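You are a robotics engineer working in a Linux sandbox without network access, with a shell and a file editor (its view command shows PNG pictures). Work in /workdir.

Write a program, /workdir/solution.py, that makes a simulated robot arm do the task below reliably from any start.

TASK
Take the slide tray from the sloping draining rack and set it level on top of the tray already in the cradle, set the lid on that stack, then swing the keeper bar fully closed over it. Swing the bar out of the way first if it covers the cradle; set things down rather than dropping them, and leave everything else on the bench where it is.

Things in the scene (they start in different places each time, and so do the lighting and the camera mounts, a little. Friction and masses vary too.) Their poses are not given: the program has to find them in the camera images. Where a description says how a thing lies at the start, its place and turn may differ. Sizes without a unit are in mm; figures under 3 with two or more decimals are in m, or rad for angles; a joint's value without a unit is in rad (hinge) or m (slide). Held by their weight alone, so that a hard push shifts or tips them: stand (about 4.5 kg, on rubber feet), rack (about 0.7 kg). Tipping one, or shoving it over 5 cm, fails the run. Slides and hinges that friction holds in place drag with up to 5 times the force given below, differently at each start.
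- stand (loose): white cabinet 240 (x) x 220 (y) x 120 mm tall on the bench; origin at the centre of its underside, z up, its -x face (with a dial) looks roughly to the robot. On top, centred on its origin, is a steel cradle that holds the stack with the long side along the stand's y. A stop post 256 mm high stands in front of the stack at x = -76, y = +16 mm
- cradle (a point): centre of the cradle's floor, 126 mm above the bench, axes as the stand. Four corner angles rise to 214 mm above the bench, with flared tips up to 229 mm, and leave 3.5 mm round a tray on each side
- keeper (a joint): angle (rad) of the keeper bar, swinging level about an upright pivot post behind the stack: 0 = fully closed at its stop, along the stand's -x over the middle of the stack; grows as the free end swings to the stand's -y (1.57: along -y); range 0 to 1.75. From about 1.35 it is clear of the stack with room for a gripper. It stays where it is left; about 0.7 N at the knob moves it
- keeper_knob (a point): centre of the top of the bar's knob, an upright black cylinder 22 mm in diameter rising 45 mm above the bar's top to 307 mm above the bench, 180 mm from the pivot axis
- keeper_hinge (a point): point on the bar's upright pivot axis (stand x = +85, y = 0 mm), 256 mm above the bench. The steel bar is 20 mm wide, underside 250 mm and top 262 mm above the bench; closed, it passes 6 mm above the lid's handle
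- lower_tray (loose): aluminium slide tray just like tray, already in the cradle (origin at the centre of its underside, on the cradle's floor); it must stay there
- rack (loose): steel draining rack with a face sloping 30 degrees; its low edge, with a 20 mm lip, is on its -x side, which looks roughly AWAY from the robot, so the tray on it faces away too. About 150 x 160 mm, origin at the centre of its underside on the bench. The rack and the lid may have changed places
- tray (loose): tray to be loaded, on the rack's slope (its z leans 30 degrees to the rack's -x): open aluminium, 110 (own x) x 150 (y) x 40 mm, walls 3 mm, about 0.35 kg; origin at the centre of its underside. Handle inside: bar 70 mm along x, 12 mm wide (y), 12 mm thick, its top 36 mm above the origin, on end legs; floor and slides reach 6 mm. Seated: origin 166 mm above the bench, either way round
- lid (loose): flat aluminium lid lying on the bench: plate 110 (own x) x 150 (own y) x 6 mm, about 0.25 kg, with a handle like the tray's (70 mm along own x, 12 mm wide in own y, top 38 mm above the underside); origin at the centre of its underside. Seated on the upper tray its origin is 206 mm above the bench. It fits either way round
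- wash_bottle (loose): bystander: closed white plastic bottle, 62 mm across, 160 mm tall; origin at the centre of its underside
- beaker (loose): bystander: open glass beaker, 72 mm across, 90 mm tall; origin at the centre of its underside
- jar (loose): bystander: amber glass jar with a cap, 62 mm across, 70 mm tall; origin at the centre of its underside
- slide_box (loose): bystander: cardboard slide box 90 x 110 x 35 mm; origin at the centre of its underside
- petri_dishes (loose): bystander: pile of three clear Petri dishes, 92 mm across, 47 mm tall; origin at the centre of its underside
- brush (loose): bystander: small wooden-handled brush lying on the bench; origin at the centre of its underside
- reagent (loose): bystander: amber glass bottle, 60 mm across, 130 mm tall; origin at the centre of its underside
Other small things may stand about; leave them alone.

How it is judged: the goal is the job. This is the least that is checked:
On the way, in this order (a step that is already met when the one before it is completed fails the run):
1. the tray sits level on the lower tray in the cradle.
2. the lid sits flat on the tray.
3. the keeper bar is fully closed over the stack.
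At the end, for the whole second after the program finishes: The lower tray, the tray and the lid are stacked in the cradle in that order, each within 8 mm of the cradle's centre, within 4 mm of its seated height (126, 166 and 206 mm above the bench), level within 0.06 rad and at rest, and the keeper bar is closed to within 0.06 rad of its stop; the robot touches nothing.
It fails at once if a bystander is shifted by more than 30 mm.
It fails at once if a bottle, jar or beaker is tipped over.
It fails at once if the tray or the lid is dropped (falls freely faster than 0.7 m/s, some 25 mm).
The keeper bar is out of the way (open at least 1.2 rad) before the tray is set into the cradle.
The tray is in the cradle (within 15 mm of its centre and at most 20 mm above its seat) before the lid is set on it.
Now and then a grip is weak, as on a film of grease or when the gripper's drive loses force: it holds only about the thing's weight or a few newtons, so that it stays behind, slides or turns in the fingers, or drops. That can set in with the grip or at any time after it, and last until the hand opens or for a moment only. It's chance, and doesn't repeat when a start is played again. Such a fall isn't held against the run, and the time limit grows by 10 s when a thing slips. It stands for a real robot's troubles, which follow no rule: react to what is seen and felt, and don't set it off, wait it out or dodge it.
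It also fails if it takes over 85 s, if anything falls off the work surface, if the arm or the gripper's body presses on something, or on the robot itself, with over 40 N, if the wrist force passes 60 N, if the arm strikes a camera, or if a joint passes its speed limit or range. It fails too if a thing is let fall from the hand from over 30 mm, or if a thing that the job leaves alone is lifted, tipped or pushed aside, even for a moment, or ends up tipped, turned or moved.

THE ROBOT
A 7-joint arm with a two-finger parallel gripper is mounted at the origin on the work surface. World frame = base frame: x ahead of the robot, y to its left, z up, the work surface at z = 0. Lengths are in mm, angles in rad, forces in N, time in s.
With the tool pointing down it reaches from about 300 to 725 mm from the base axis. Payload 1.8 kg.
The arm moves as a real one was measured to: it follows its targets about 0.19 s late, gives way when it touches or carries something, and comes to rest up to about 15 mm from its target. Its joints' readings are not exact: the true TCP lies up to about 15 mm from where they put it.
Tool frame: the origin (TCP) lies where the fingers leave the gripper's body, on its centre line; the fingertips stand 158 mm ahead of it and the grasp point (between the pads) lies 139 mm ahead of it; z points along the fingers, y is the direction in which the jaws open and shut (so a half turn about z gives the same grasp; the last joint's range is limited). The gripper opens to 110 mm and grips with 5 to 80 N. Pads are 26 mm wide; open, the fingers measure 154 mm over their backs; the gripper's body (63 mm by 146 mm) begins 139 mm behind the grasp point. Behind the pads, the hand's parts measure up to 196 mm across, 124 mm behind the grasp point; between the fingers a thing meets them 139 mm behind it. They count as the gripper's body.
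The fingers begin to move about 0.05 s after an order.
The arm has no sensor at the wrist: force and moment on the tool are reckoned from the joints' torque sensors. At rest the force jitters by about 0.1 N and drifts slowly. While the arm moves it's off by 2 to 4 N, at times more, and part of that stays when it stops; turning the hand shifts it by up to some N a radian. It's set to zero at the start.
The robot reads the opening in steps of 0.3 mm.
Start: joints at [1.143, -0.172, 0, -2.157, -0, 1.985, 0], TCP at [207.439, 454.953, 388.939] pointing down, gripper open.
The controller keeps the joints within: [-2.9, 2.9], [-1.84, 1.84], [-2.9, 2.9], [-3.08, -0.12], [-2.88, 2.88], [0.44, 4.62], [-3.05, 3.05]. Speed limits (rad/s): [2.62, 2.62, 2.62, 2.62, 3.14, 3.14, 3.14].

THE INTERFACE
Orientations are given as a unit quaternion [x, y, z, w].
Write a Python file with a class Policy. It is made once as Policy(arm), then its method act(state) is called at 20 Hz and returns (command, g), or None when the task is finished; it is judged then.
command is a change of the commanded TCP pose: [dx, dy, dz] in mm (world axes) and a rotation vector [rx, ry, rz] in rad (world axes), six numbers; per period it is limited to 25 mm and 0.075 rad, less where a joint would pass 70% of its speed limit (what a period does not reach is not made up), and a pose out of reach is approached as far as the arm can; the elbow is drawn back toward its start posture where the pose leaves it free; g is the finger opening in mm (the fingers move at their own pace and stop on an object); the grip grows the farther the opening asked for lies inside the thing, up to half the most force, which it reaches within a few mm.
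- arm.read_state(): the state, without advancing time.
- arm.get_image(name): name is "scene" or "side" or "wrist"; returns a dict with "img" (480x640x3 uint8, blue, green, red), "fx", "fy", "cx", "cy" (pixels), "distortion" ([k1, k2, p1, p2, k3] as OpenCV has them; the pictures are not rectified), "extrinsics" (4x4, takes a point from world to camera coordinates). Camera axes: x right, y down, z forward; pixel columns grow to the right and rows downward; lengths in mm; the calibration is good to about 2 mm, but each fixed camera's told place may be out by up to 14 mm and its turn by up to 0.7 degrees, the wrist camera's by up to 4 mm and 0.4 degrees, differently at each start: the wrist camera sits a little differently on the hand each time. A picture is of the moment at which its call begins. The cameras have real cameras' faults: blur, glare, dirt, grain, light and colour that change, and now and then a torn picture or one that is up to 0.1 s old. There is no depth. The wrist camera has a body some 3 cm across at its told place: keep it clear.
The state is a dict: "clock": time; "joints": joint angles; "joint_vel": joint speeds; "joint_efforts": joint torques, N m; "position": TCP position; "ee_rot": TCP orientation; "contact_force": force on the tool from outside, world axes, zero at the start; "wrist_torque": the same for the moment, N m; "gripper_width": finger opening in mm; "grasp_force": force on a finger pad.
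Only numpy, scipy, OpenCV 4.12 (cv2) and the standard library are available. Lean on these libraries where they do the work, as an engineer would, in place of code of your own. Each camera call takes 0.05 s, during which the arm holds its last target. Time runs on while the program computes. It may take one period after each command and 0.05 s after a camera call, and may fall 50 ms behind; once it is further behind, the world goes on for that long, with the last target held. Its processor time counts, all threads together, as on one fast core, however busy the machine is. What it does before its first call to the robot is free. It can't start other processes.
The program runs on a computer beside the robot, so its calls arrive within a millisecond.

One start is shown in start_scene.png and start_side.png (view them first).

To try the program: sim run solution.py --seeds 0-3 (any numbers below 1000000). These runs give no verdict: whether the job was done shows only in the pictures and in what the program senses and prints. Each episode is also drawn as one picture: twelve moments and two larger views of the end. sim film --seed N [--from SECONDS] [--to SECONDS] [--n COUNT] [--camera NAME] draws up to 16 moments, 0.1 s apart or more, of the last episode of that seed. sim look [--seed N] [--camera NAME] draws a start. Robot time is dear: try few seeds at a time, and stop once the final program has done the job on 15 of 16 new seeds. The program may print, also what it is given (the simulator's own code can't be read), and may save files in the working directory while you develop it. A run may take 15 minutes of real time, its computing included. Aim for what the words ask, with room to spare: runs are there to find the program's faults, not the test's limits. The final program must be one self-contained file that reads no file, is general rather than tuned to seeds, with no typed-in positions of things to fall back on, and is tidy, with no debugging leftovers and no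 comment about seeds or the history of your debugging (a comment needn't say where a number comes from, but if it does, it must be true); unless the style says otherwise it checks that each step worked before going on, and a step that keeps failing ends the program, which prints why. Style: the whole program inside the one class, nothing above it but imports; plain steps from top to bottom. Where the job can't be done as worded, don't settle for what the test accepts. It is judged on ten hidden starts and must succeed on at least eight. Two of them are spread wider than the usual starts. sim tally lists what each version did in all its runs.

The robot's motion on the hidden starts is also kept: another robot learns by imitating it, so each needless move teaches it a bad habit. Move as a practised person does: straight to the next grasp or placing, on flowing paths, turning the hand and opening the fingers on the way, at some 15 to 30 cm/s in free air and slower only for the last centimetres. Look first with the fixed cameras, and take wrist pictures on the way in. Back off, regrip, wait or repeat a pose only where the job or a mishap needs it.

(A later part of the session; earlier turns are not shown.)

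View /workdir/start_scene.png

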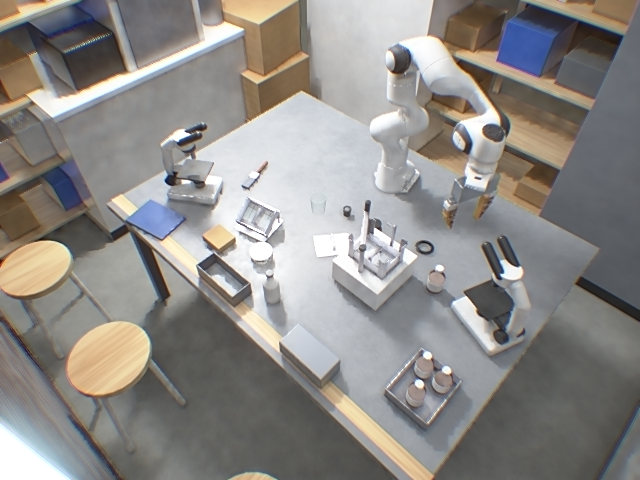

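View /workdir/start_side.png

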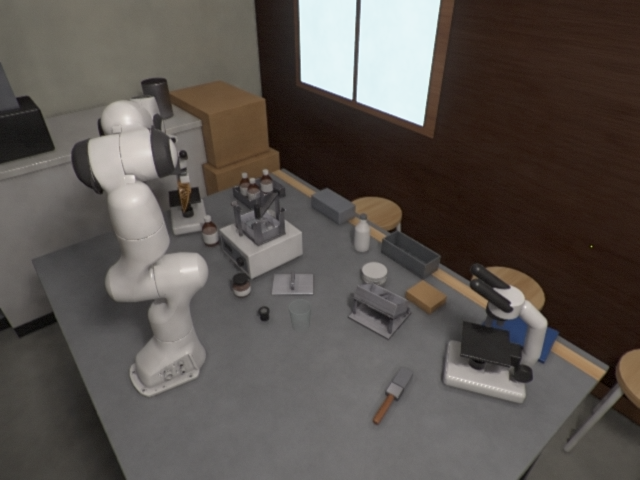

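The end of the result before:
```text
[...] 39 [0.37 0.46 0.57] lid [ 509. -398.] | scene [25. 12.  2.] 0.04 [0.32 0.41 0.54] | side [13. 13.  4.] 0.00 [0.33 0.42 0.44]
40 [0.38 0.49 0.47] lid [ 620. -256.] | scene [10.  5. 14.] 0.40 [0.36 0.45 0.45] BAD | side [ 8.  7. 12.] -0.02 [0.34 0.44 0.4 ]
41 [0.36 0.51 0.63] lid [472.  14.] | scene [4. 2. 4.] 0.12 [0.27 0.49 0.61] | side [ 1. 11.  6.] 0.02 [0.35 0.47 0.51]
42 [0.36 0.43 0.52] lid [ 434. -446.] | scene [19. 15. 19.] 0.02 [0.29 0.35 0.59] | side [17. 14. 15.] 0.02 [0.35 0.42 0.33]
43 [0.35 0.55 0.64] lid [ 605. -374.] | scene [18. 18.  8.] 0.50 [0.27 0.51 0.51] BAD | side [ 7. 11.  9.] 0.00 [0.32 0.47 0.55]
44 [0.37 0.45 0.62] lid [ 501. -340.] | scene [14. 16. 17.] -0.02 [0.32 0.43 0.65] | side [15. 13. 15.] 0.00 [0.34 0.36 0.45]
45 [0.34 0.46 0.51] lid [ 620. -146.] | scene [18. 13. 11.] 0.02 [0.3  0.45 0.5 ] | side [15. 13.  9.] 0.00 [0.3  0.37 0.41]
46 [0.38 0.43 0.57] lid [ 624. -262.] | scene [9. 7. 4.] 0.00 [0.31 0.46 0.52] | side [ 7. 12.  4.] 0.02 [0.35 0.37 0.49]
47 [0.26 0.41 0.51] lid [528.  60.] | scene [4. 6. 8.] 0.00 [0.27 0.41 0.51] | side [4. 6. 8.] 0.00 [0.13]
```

```bash
cd /workdir && export OMP_NUM_THREADS=1; awk 'length>120{print NR": "length}' solution.py; sim run solution.py --seeds 203,300-302
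```

```text
seed 203: ran (31.89 s, 1.69 s of it while the program computed)
  peaks (forces smoothed over 0.04 s; joint_speed as a share of its limit): {'wrist_N': 7.07, 'joint_speed': 0.43}
  printed:
    Done at 30.6 s: tray and lid seated, bar at -0.001 rad.
seed 300: ran (35.84 s, 1.79 s of it while the program computed)
  peaks (forces smoothed over 0.04 s; joint_speed as a share of its limit): {'wrist_N': 9.36, 'joint_speed': 0.43}
  printed:
    Done at 34.5 s: tray and lid seated, bar at -0.003 rad.
seed 301: ran (41.86 s, 1.71 s of it while the program computed)
  peaks (forces smoothed over 0.04 s; joint_speed as a share of its limit): {'wrist_N': 8.68, 'joint_speed': 0.44}
  printed:
    Done at 40.6 s: tray and lid seated, bar at 0.001 rad.
seed 302: ran (35.88 s, 2.03 s of it while the program computed)
  peaks (forces smoothed over 0.04 s; joint_speed as a share of its limit): {'wrist_N': 8.04, 'joint_speed': 0.43}
  printed:
    Done at 34.6 s: tray and lid seated, bar at -0.001 rad.
seed 203 drawn, picture: /workdir/pics/film_80_203.png
seed 300 drawn, picture: /workdir/pics/film_80_300.png
seed 301 drawn, picture: /workdir/pics/film_80_301.png
seed 302 drawn, picture: /workdir/pics/film_80_302.png
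4 run
```

```bash
cd /workdir && cat > dev/ends.py <<'E'
import cv2,sys,glob,os,numpy as np
R=[]
for s in sys.argv[1:]:
    im=cv2.imread(max(glob.glob(f'pics/film_*_{s}.png'),key=os.path.getmtime))[675:,:1000].copy();cv2.putText(im,s,(500,30),0,1,(0,0,255),2);R.append(im)
while len(R)%2:R.append(0*im)
cv2.imwrite('m.png',np.vstack([np.hstack(R[k:k+2]) for k in range(0,len(R),2)]))
E
python3 dev/ends.py 203 300 301 302
```

View /workdir/m.png

View /workdir/pics/film_80_301.png

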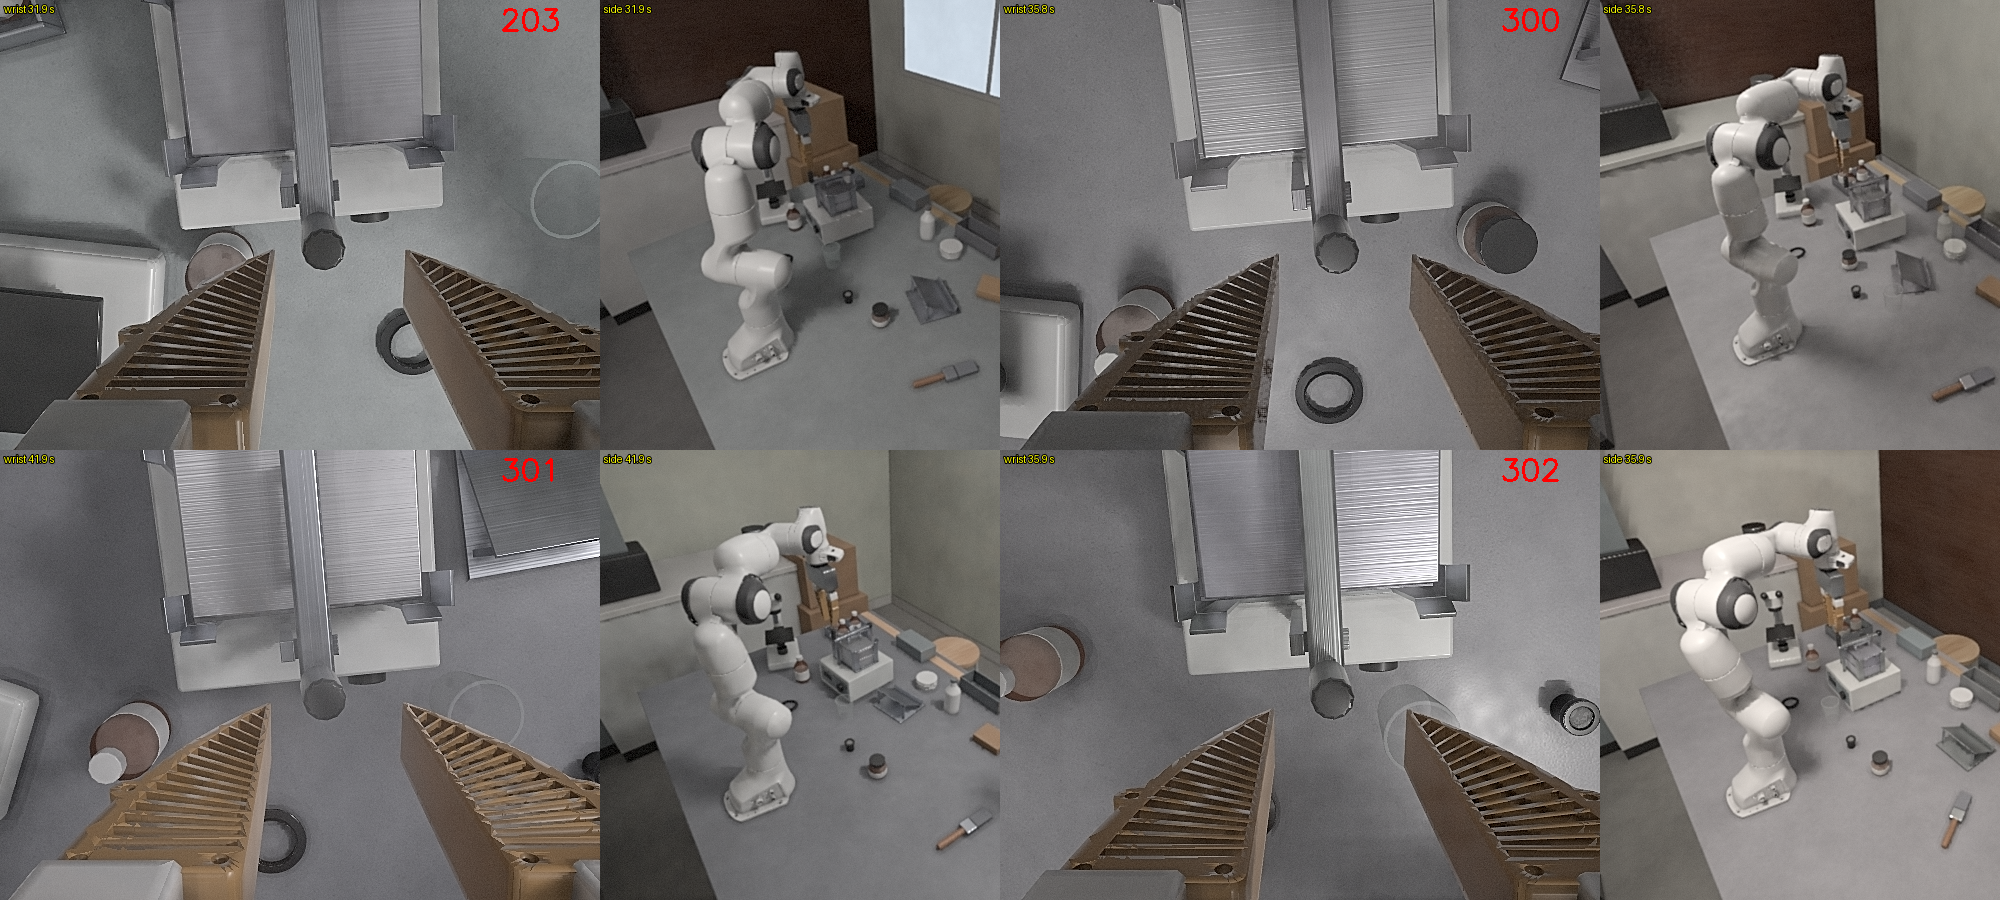

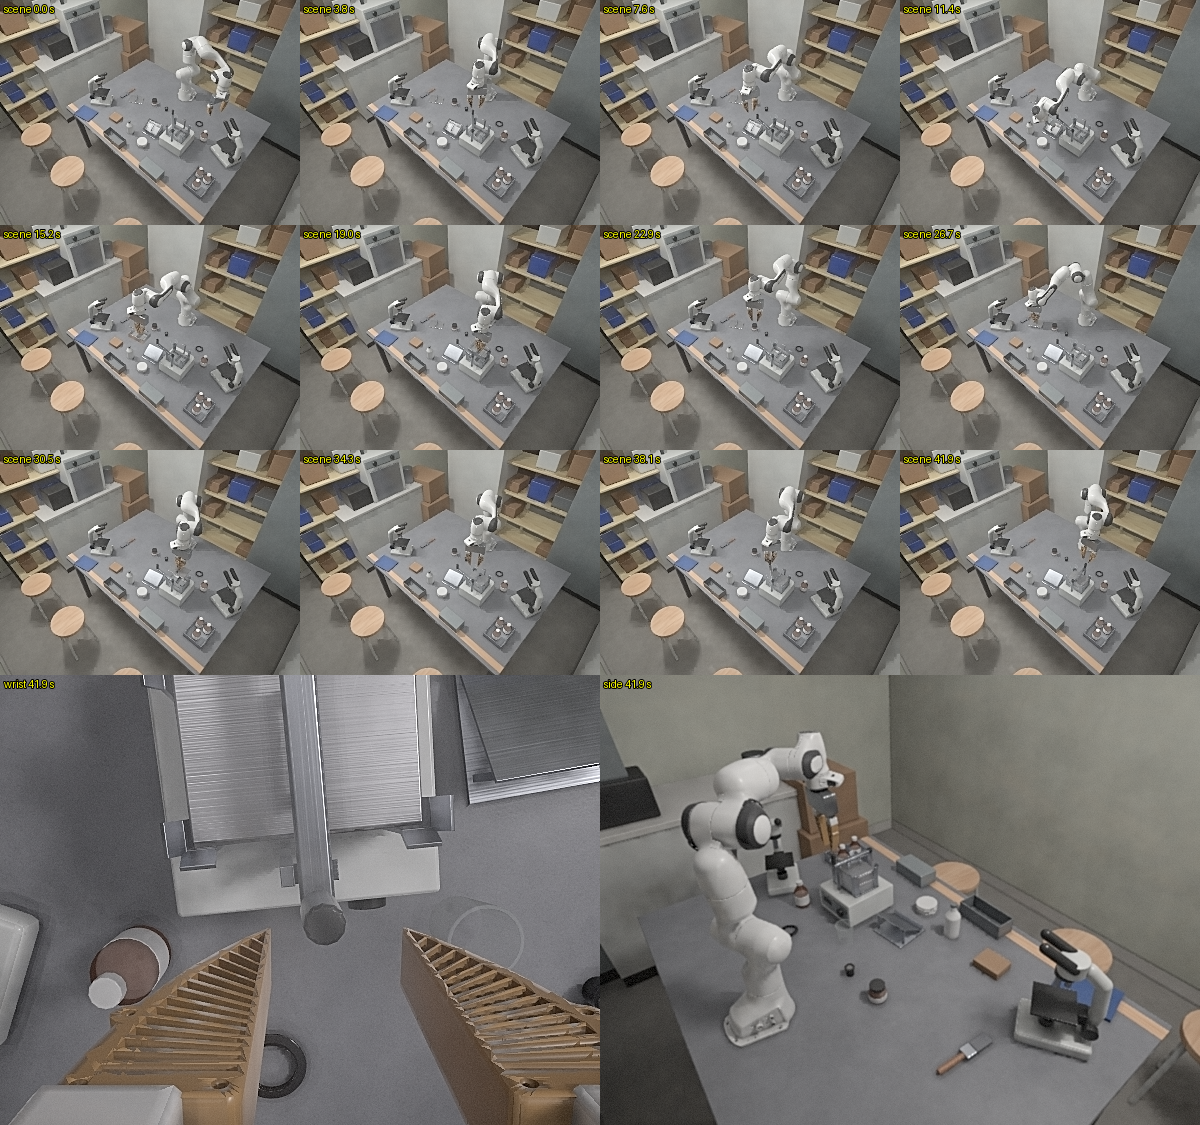

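```bash
cd /workdir && export OMP_NUM_THREADS=1; sim run solution.py --seeds 303-306 | grep -v drawn; python3 dev/ends.py 303 304 305 306; sim tally | tail -3
```

View /workdir/m.png

```text
seed 303: ran (35.0 s, 1.75 s of it while the program computed)
  peaks (forces smoothed over 0.04 s; joint_speed as a share of its limit): {'wrist_N': 8.35, 'joint_speed': 0.43}
  printed:
    Done at 33.7 s: tray and lid seated, bar at 0.000 rad.
seed 304: ran (32.36 s, 1.76 s of it while the program computed)
  peaks (forces smoothed over 0.04 s; joint_speed as a share of its limit): {'wrist_N': 8.65, 'joint_speed': 0.43}
  printed:
    Done at 31.1 s: tray and lid seated, bar at -0.000 rad.
seed 305: ran (37.18 s, 1.98 s of it while the program computed)
  peaks (forces smoothed over 0.04 s; joint_speed as a share of its limit): {'wrist_N': 6.86, 'joint_speed': 0.43}
  printed:
    The lid slipped out of the fingers.
    The lid is not seated at 22.3 s; taking it again.
    Done at 35.9 s: tray and lid seated, bar at -0.003 rad.
seed 306: ran (34.98 s, 1.82 s of it while the program computed)
  peaks (forces smoothed over 0.04 s; joint_speed as a share of its limit): {'wrist_N': 7.99, 'joint_speed': 0.43}
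  printed:
    Done at 33.7 s: tray and lid seated, bar at -0.001 rad.
4 run
version 10, solution.py: 4 runs, on seeds 200-203; peak wrist force 35 N, highest fall 0 mm, largest shift of a thing to be left alone 0 mm
version 11, dev/logged.py: 1 runs, on seeds 200; peak wrist force 8 N, highest fall 0 mm, largest shift of a thing to be left alone 2 mm
version 12, solution.py as it stands: 8 runs, on seeds 203,300-306; peak wrist force 9 N, highest fall 0 mm, largest shift of a thing to be left alone 1 mm
```

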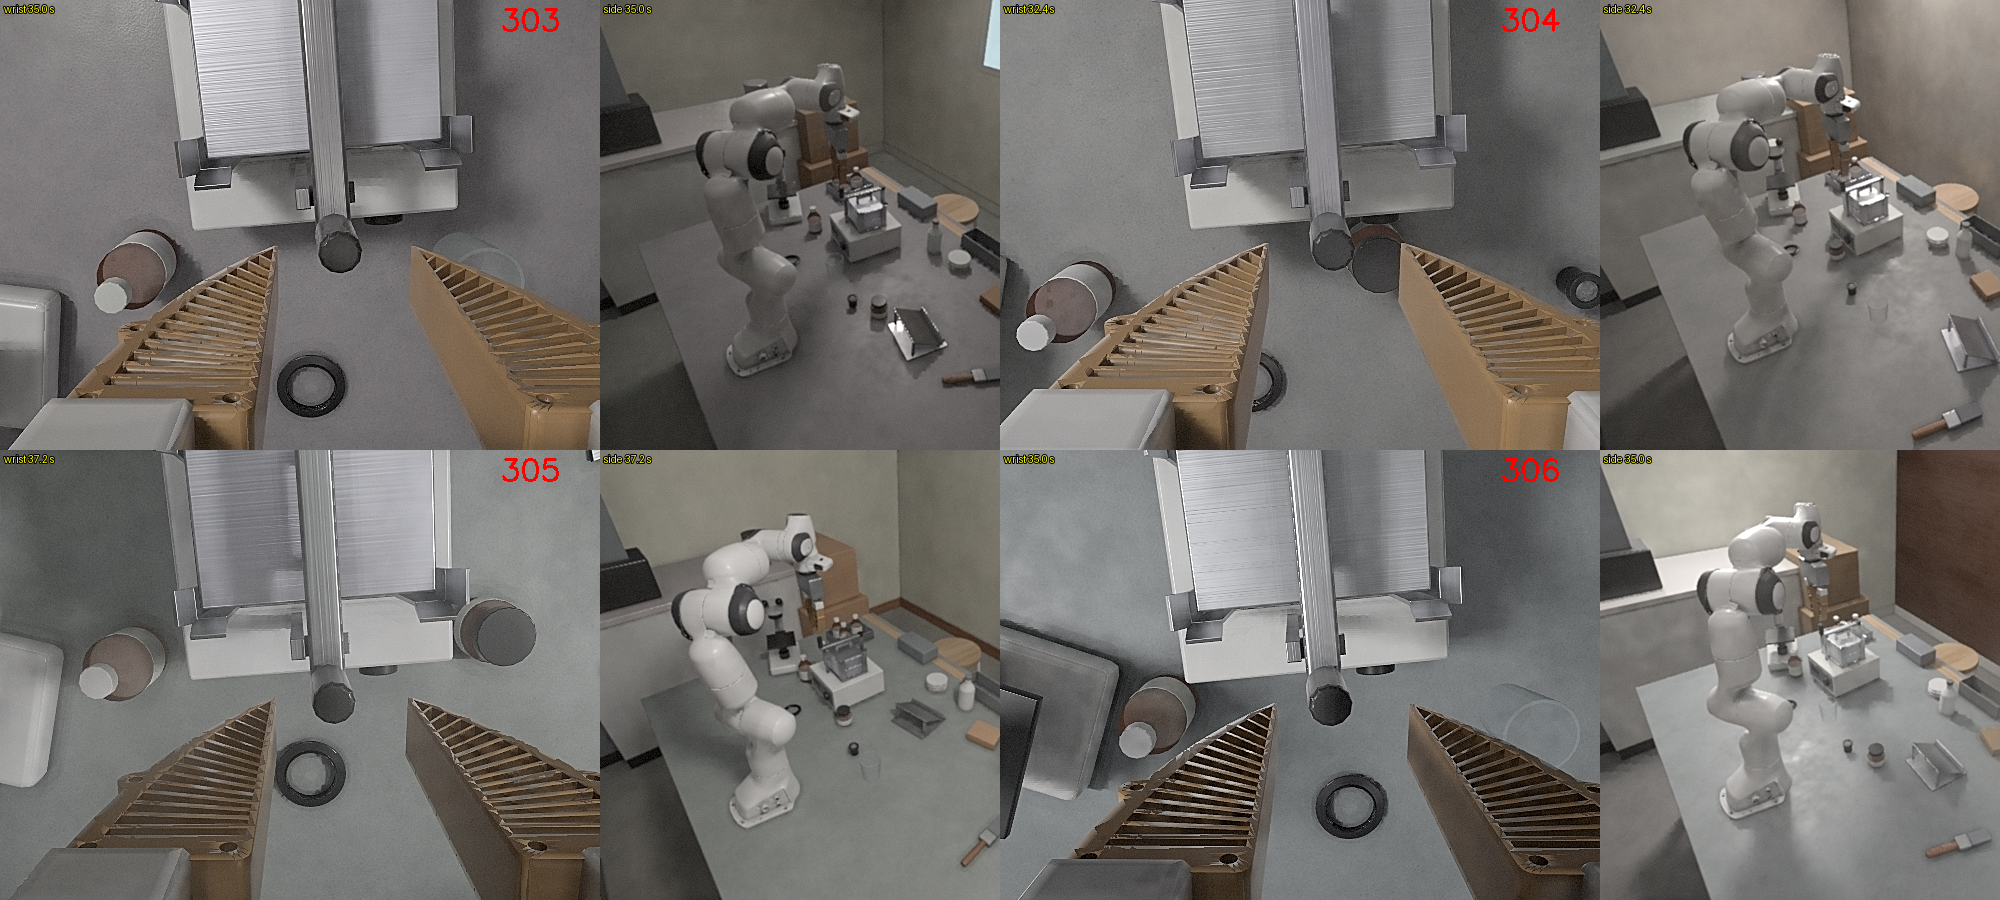

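```bash
cd /workdir && export OMP_NUM_THREADS=1; sim run solution.py --seeds 307-310 | grep -v drawn; python3 dev/ends.py 307 308 309 310; sim tally | tail -1
```

View /workdir/m.png

```text
seed 307: ran (35.52 s, 1.87 s of it while the program computed)
  peaks (forces smoothed over 0.04 s; joint_speed as a share of its limit): {'wrist_N': 8.08, 'joint_speed': 0.43}
  printed:
    Done at 34.2 s: tray and lid seated, bar at 0.000 rad.
seed 308: ran (36.88 s, 1.93 s of it while the program computed)
  peaks (forces smoothed over 0.04 s; joint_speed as a share of its limit): {'wrist_N': 7.84, 'joint_speed': 0.43}
  printed:
    Done at 35.6 s: tray and lid seated, bar at 0.001 rad.
seed 309: ran (35.78 s, 1.83 s of it while the program computed)
  peaks (forces smoothed over 0.04 s; joint_speed as a share of its limit): {'wrist_N': 6.73, 'joint_speed': 0.43}
  printed:
    Done at 34.5 s: tray and lid seated, bar at -0.002 rad.
seed 310: ran (37.09 s, 1.89 s of it while the program computed)
  peaks (forces smoothed over 0.04 s; joint_speed as a share of its limit): {'wrist_N': 8.45, 'joint_speed': 0.43}
  printed:
    Done at 35.8 s: tray and lid seated, bar at -0.000 rad.
4 run
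version 12, solution.py as it stands: 12 runs, on seeds 203,300-310; peak wrist force 9 N, highest fall 0 mm, largest shift of a thing to be left alone 1 mm
```

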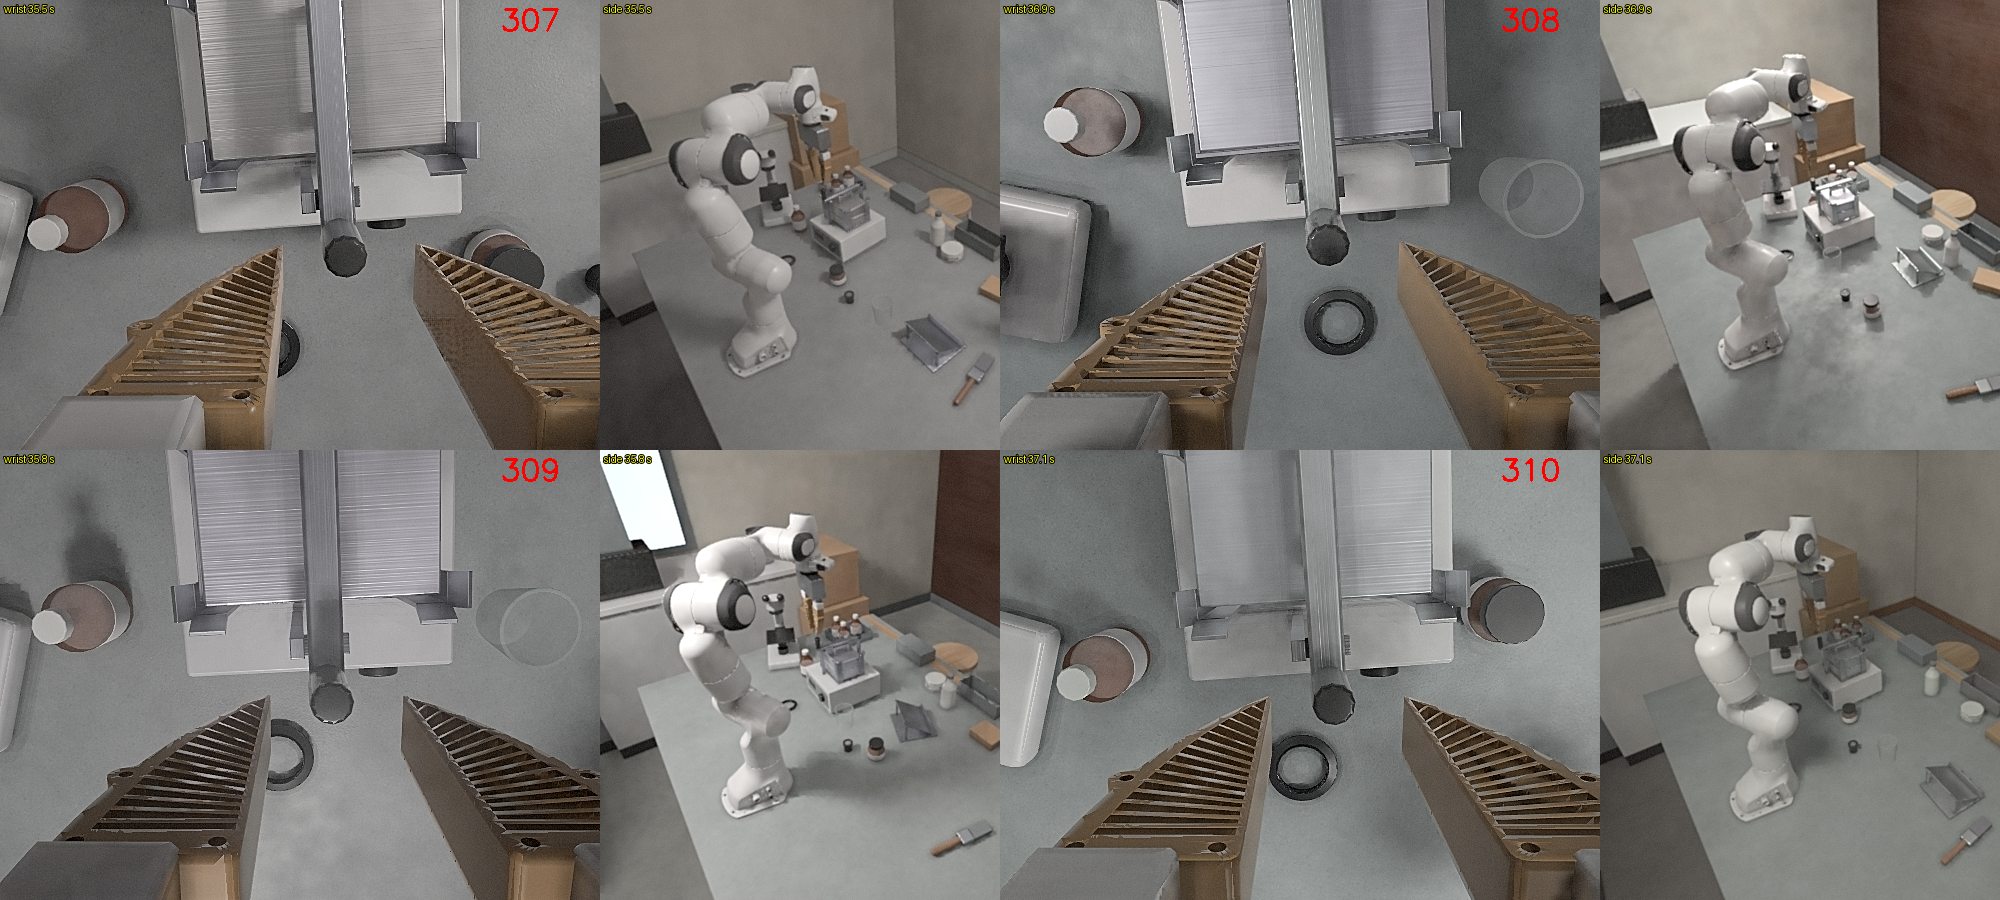

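```bash
cd /workdir && export OMP_NUM_THREADS=1; sim run solution.py --seeds 311-315 | grep -v drawn; python3 dev/ends.py 311 312 313 314 315; sim tally | tail -1; grep -n -i -E "seed|debug|open\(|pickle|imwrite" solution.py
```

View /workdir/m.png

```text
seed 311: ran (35.8 s, 1.85 s of it while the program computed)
  peaks (forces smoothed over 0.04 s; joint_speed as a share of its limit): {'wrist_N': 6.17, 'joint_speed': 0.43}
  printed:
    Done at 34.5 s: tray and lid seated, bar at 0.001 rad.
seed 312: ran (36.03 s, 1.97 s of it while the program computed)
  peaks (forces smoothed over 0.04 s; joint_speed as a share of its limit): {'wrist_N': 8.03, 'joint_speed': 0.43}
  printed:
    Done at 34.7 s: tray and lid seated, bar at -0.002 rad.
seed 313: ran (35.93 s, 1.68 s of it while the program computed)
  peaks (forces smoothed over 0.04 s; joint_speed as a share of its limit): {'wrist_N': 7.0, 'joint_speed': 0.43}
  printed:
    Done at 34.6 s: tray and lid seated, bar at -0.001 rad.
seed 314: ran (35.61 s, 1.91 s of it while the program computed)
  peaks (forces smoothed over 0.04 s; joint_speed as a share of its limit): {'wrist_N': 7.25, 'joint_speed': 0.43}
  printed:
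    The tray caught 38 mm above its seat; easing off to centre it.
    Done at 34.3 s: tray and lid seated, bar at -0.000 rad.
seed 315: ran (36.21 s, 2.36 s of it while the program computed)
  peaks (forces smoothed over 0.04 s; joint_speed as a share of its limit): {'wrist_N': 8.2, 'joint_speed': 0.43}
  printed:
    Done at 34.9 s: tray and lid seated, bar at -0.003 rad.
5 run
version 12, solution.py as it stands: 17 runs, on seeds 203,300-315; peak wrist force 9 N, highest fall 0 mm, largest shift of a thing to be left alone 1 mm
```

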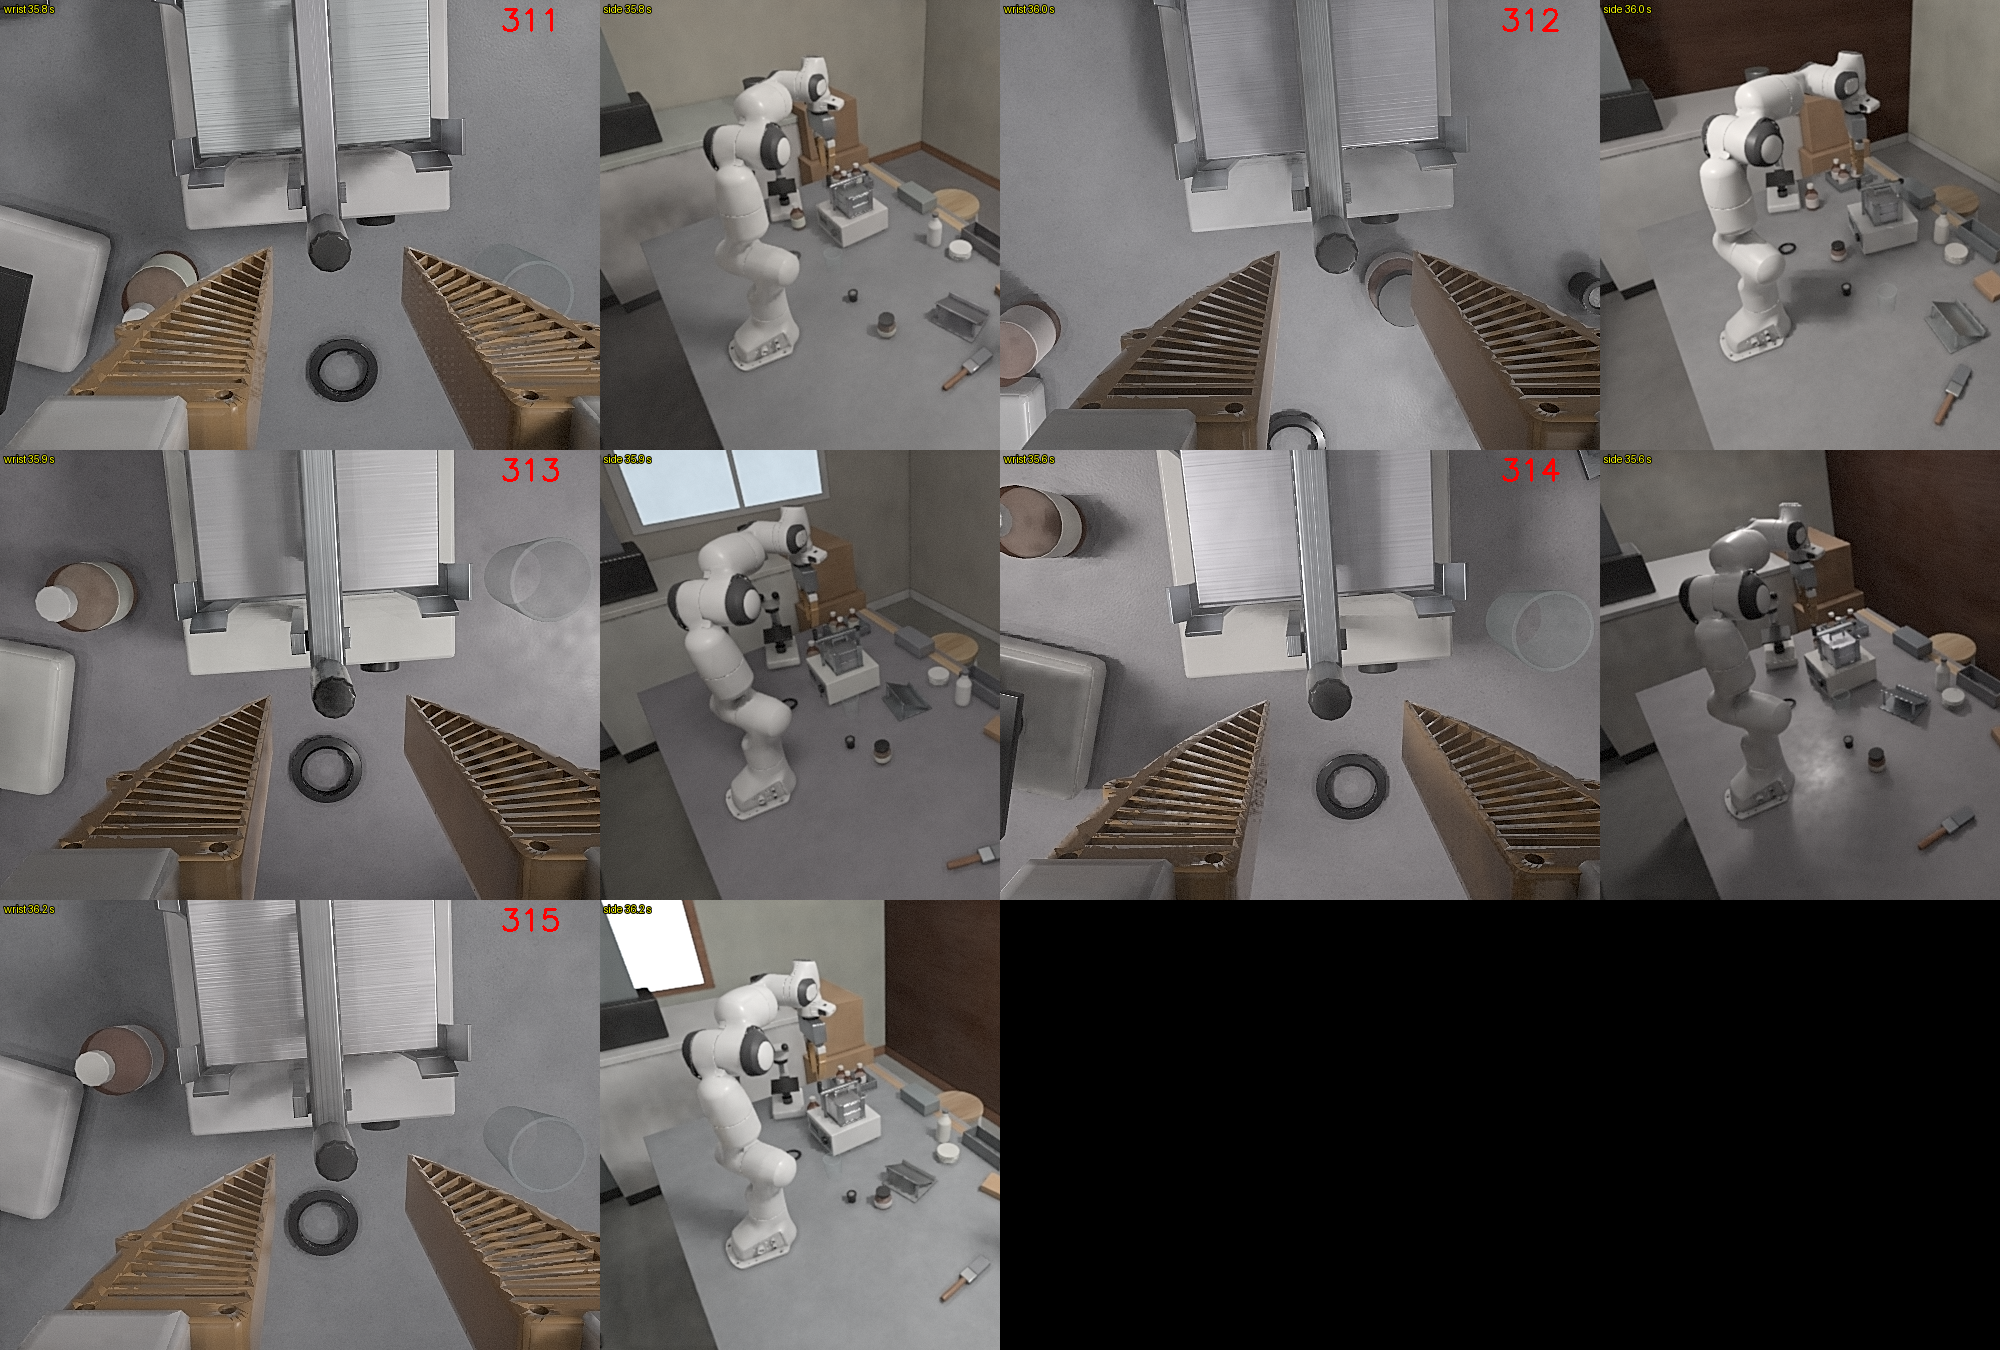

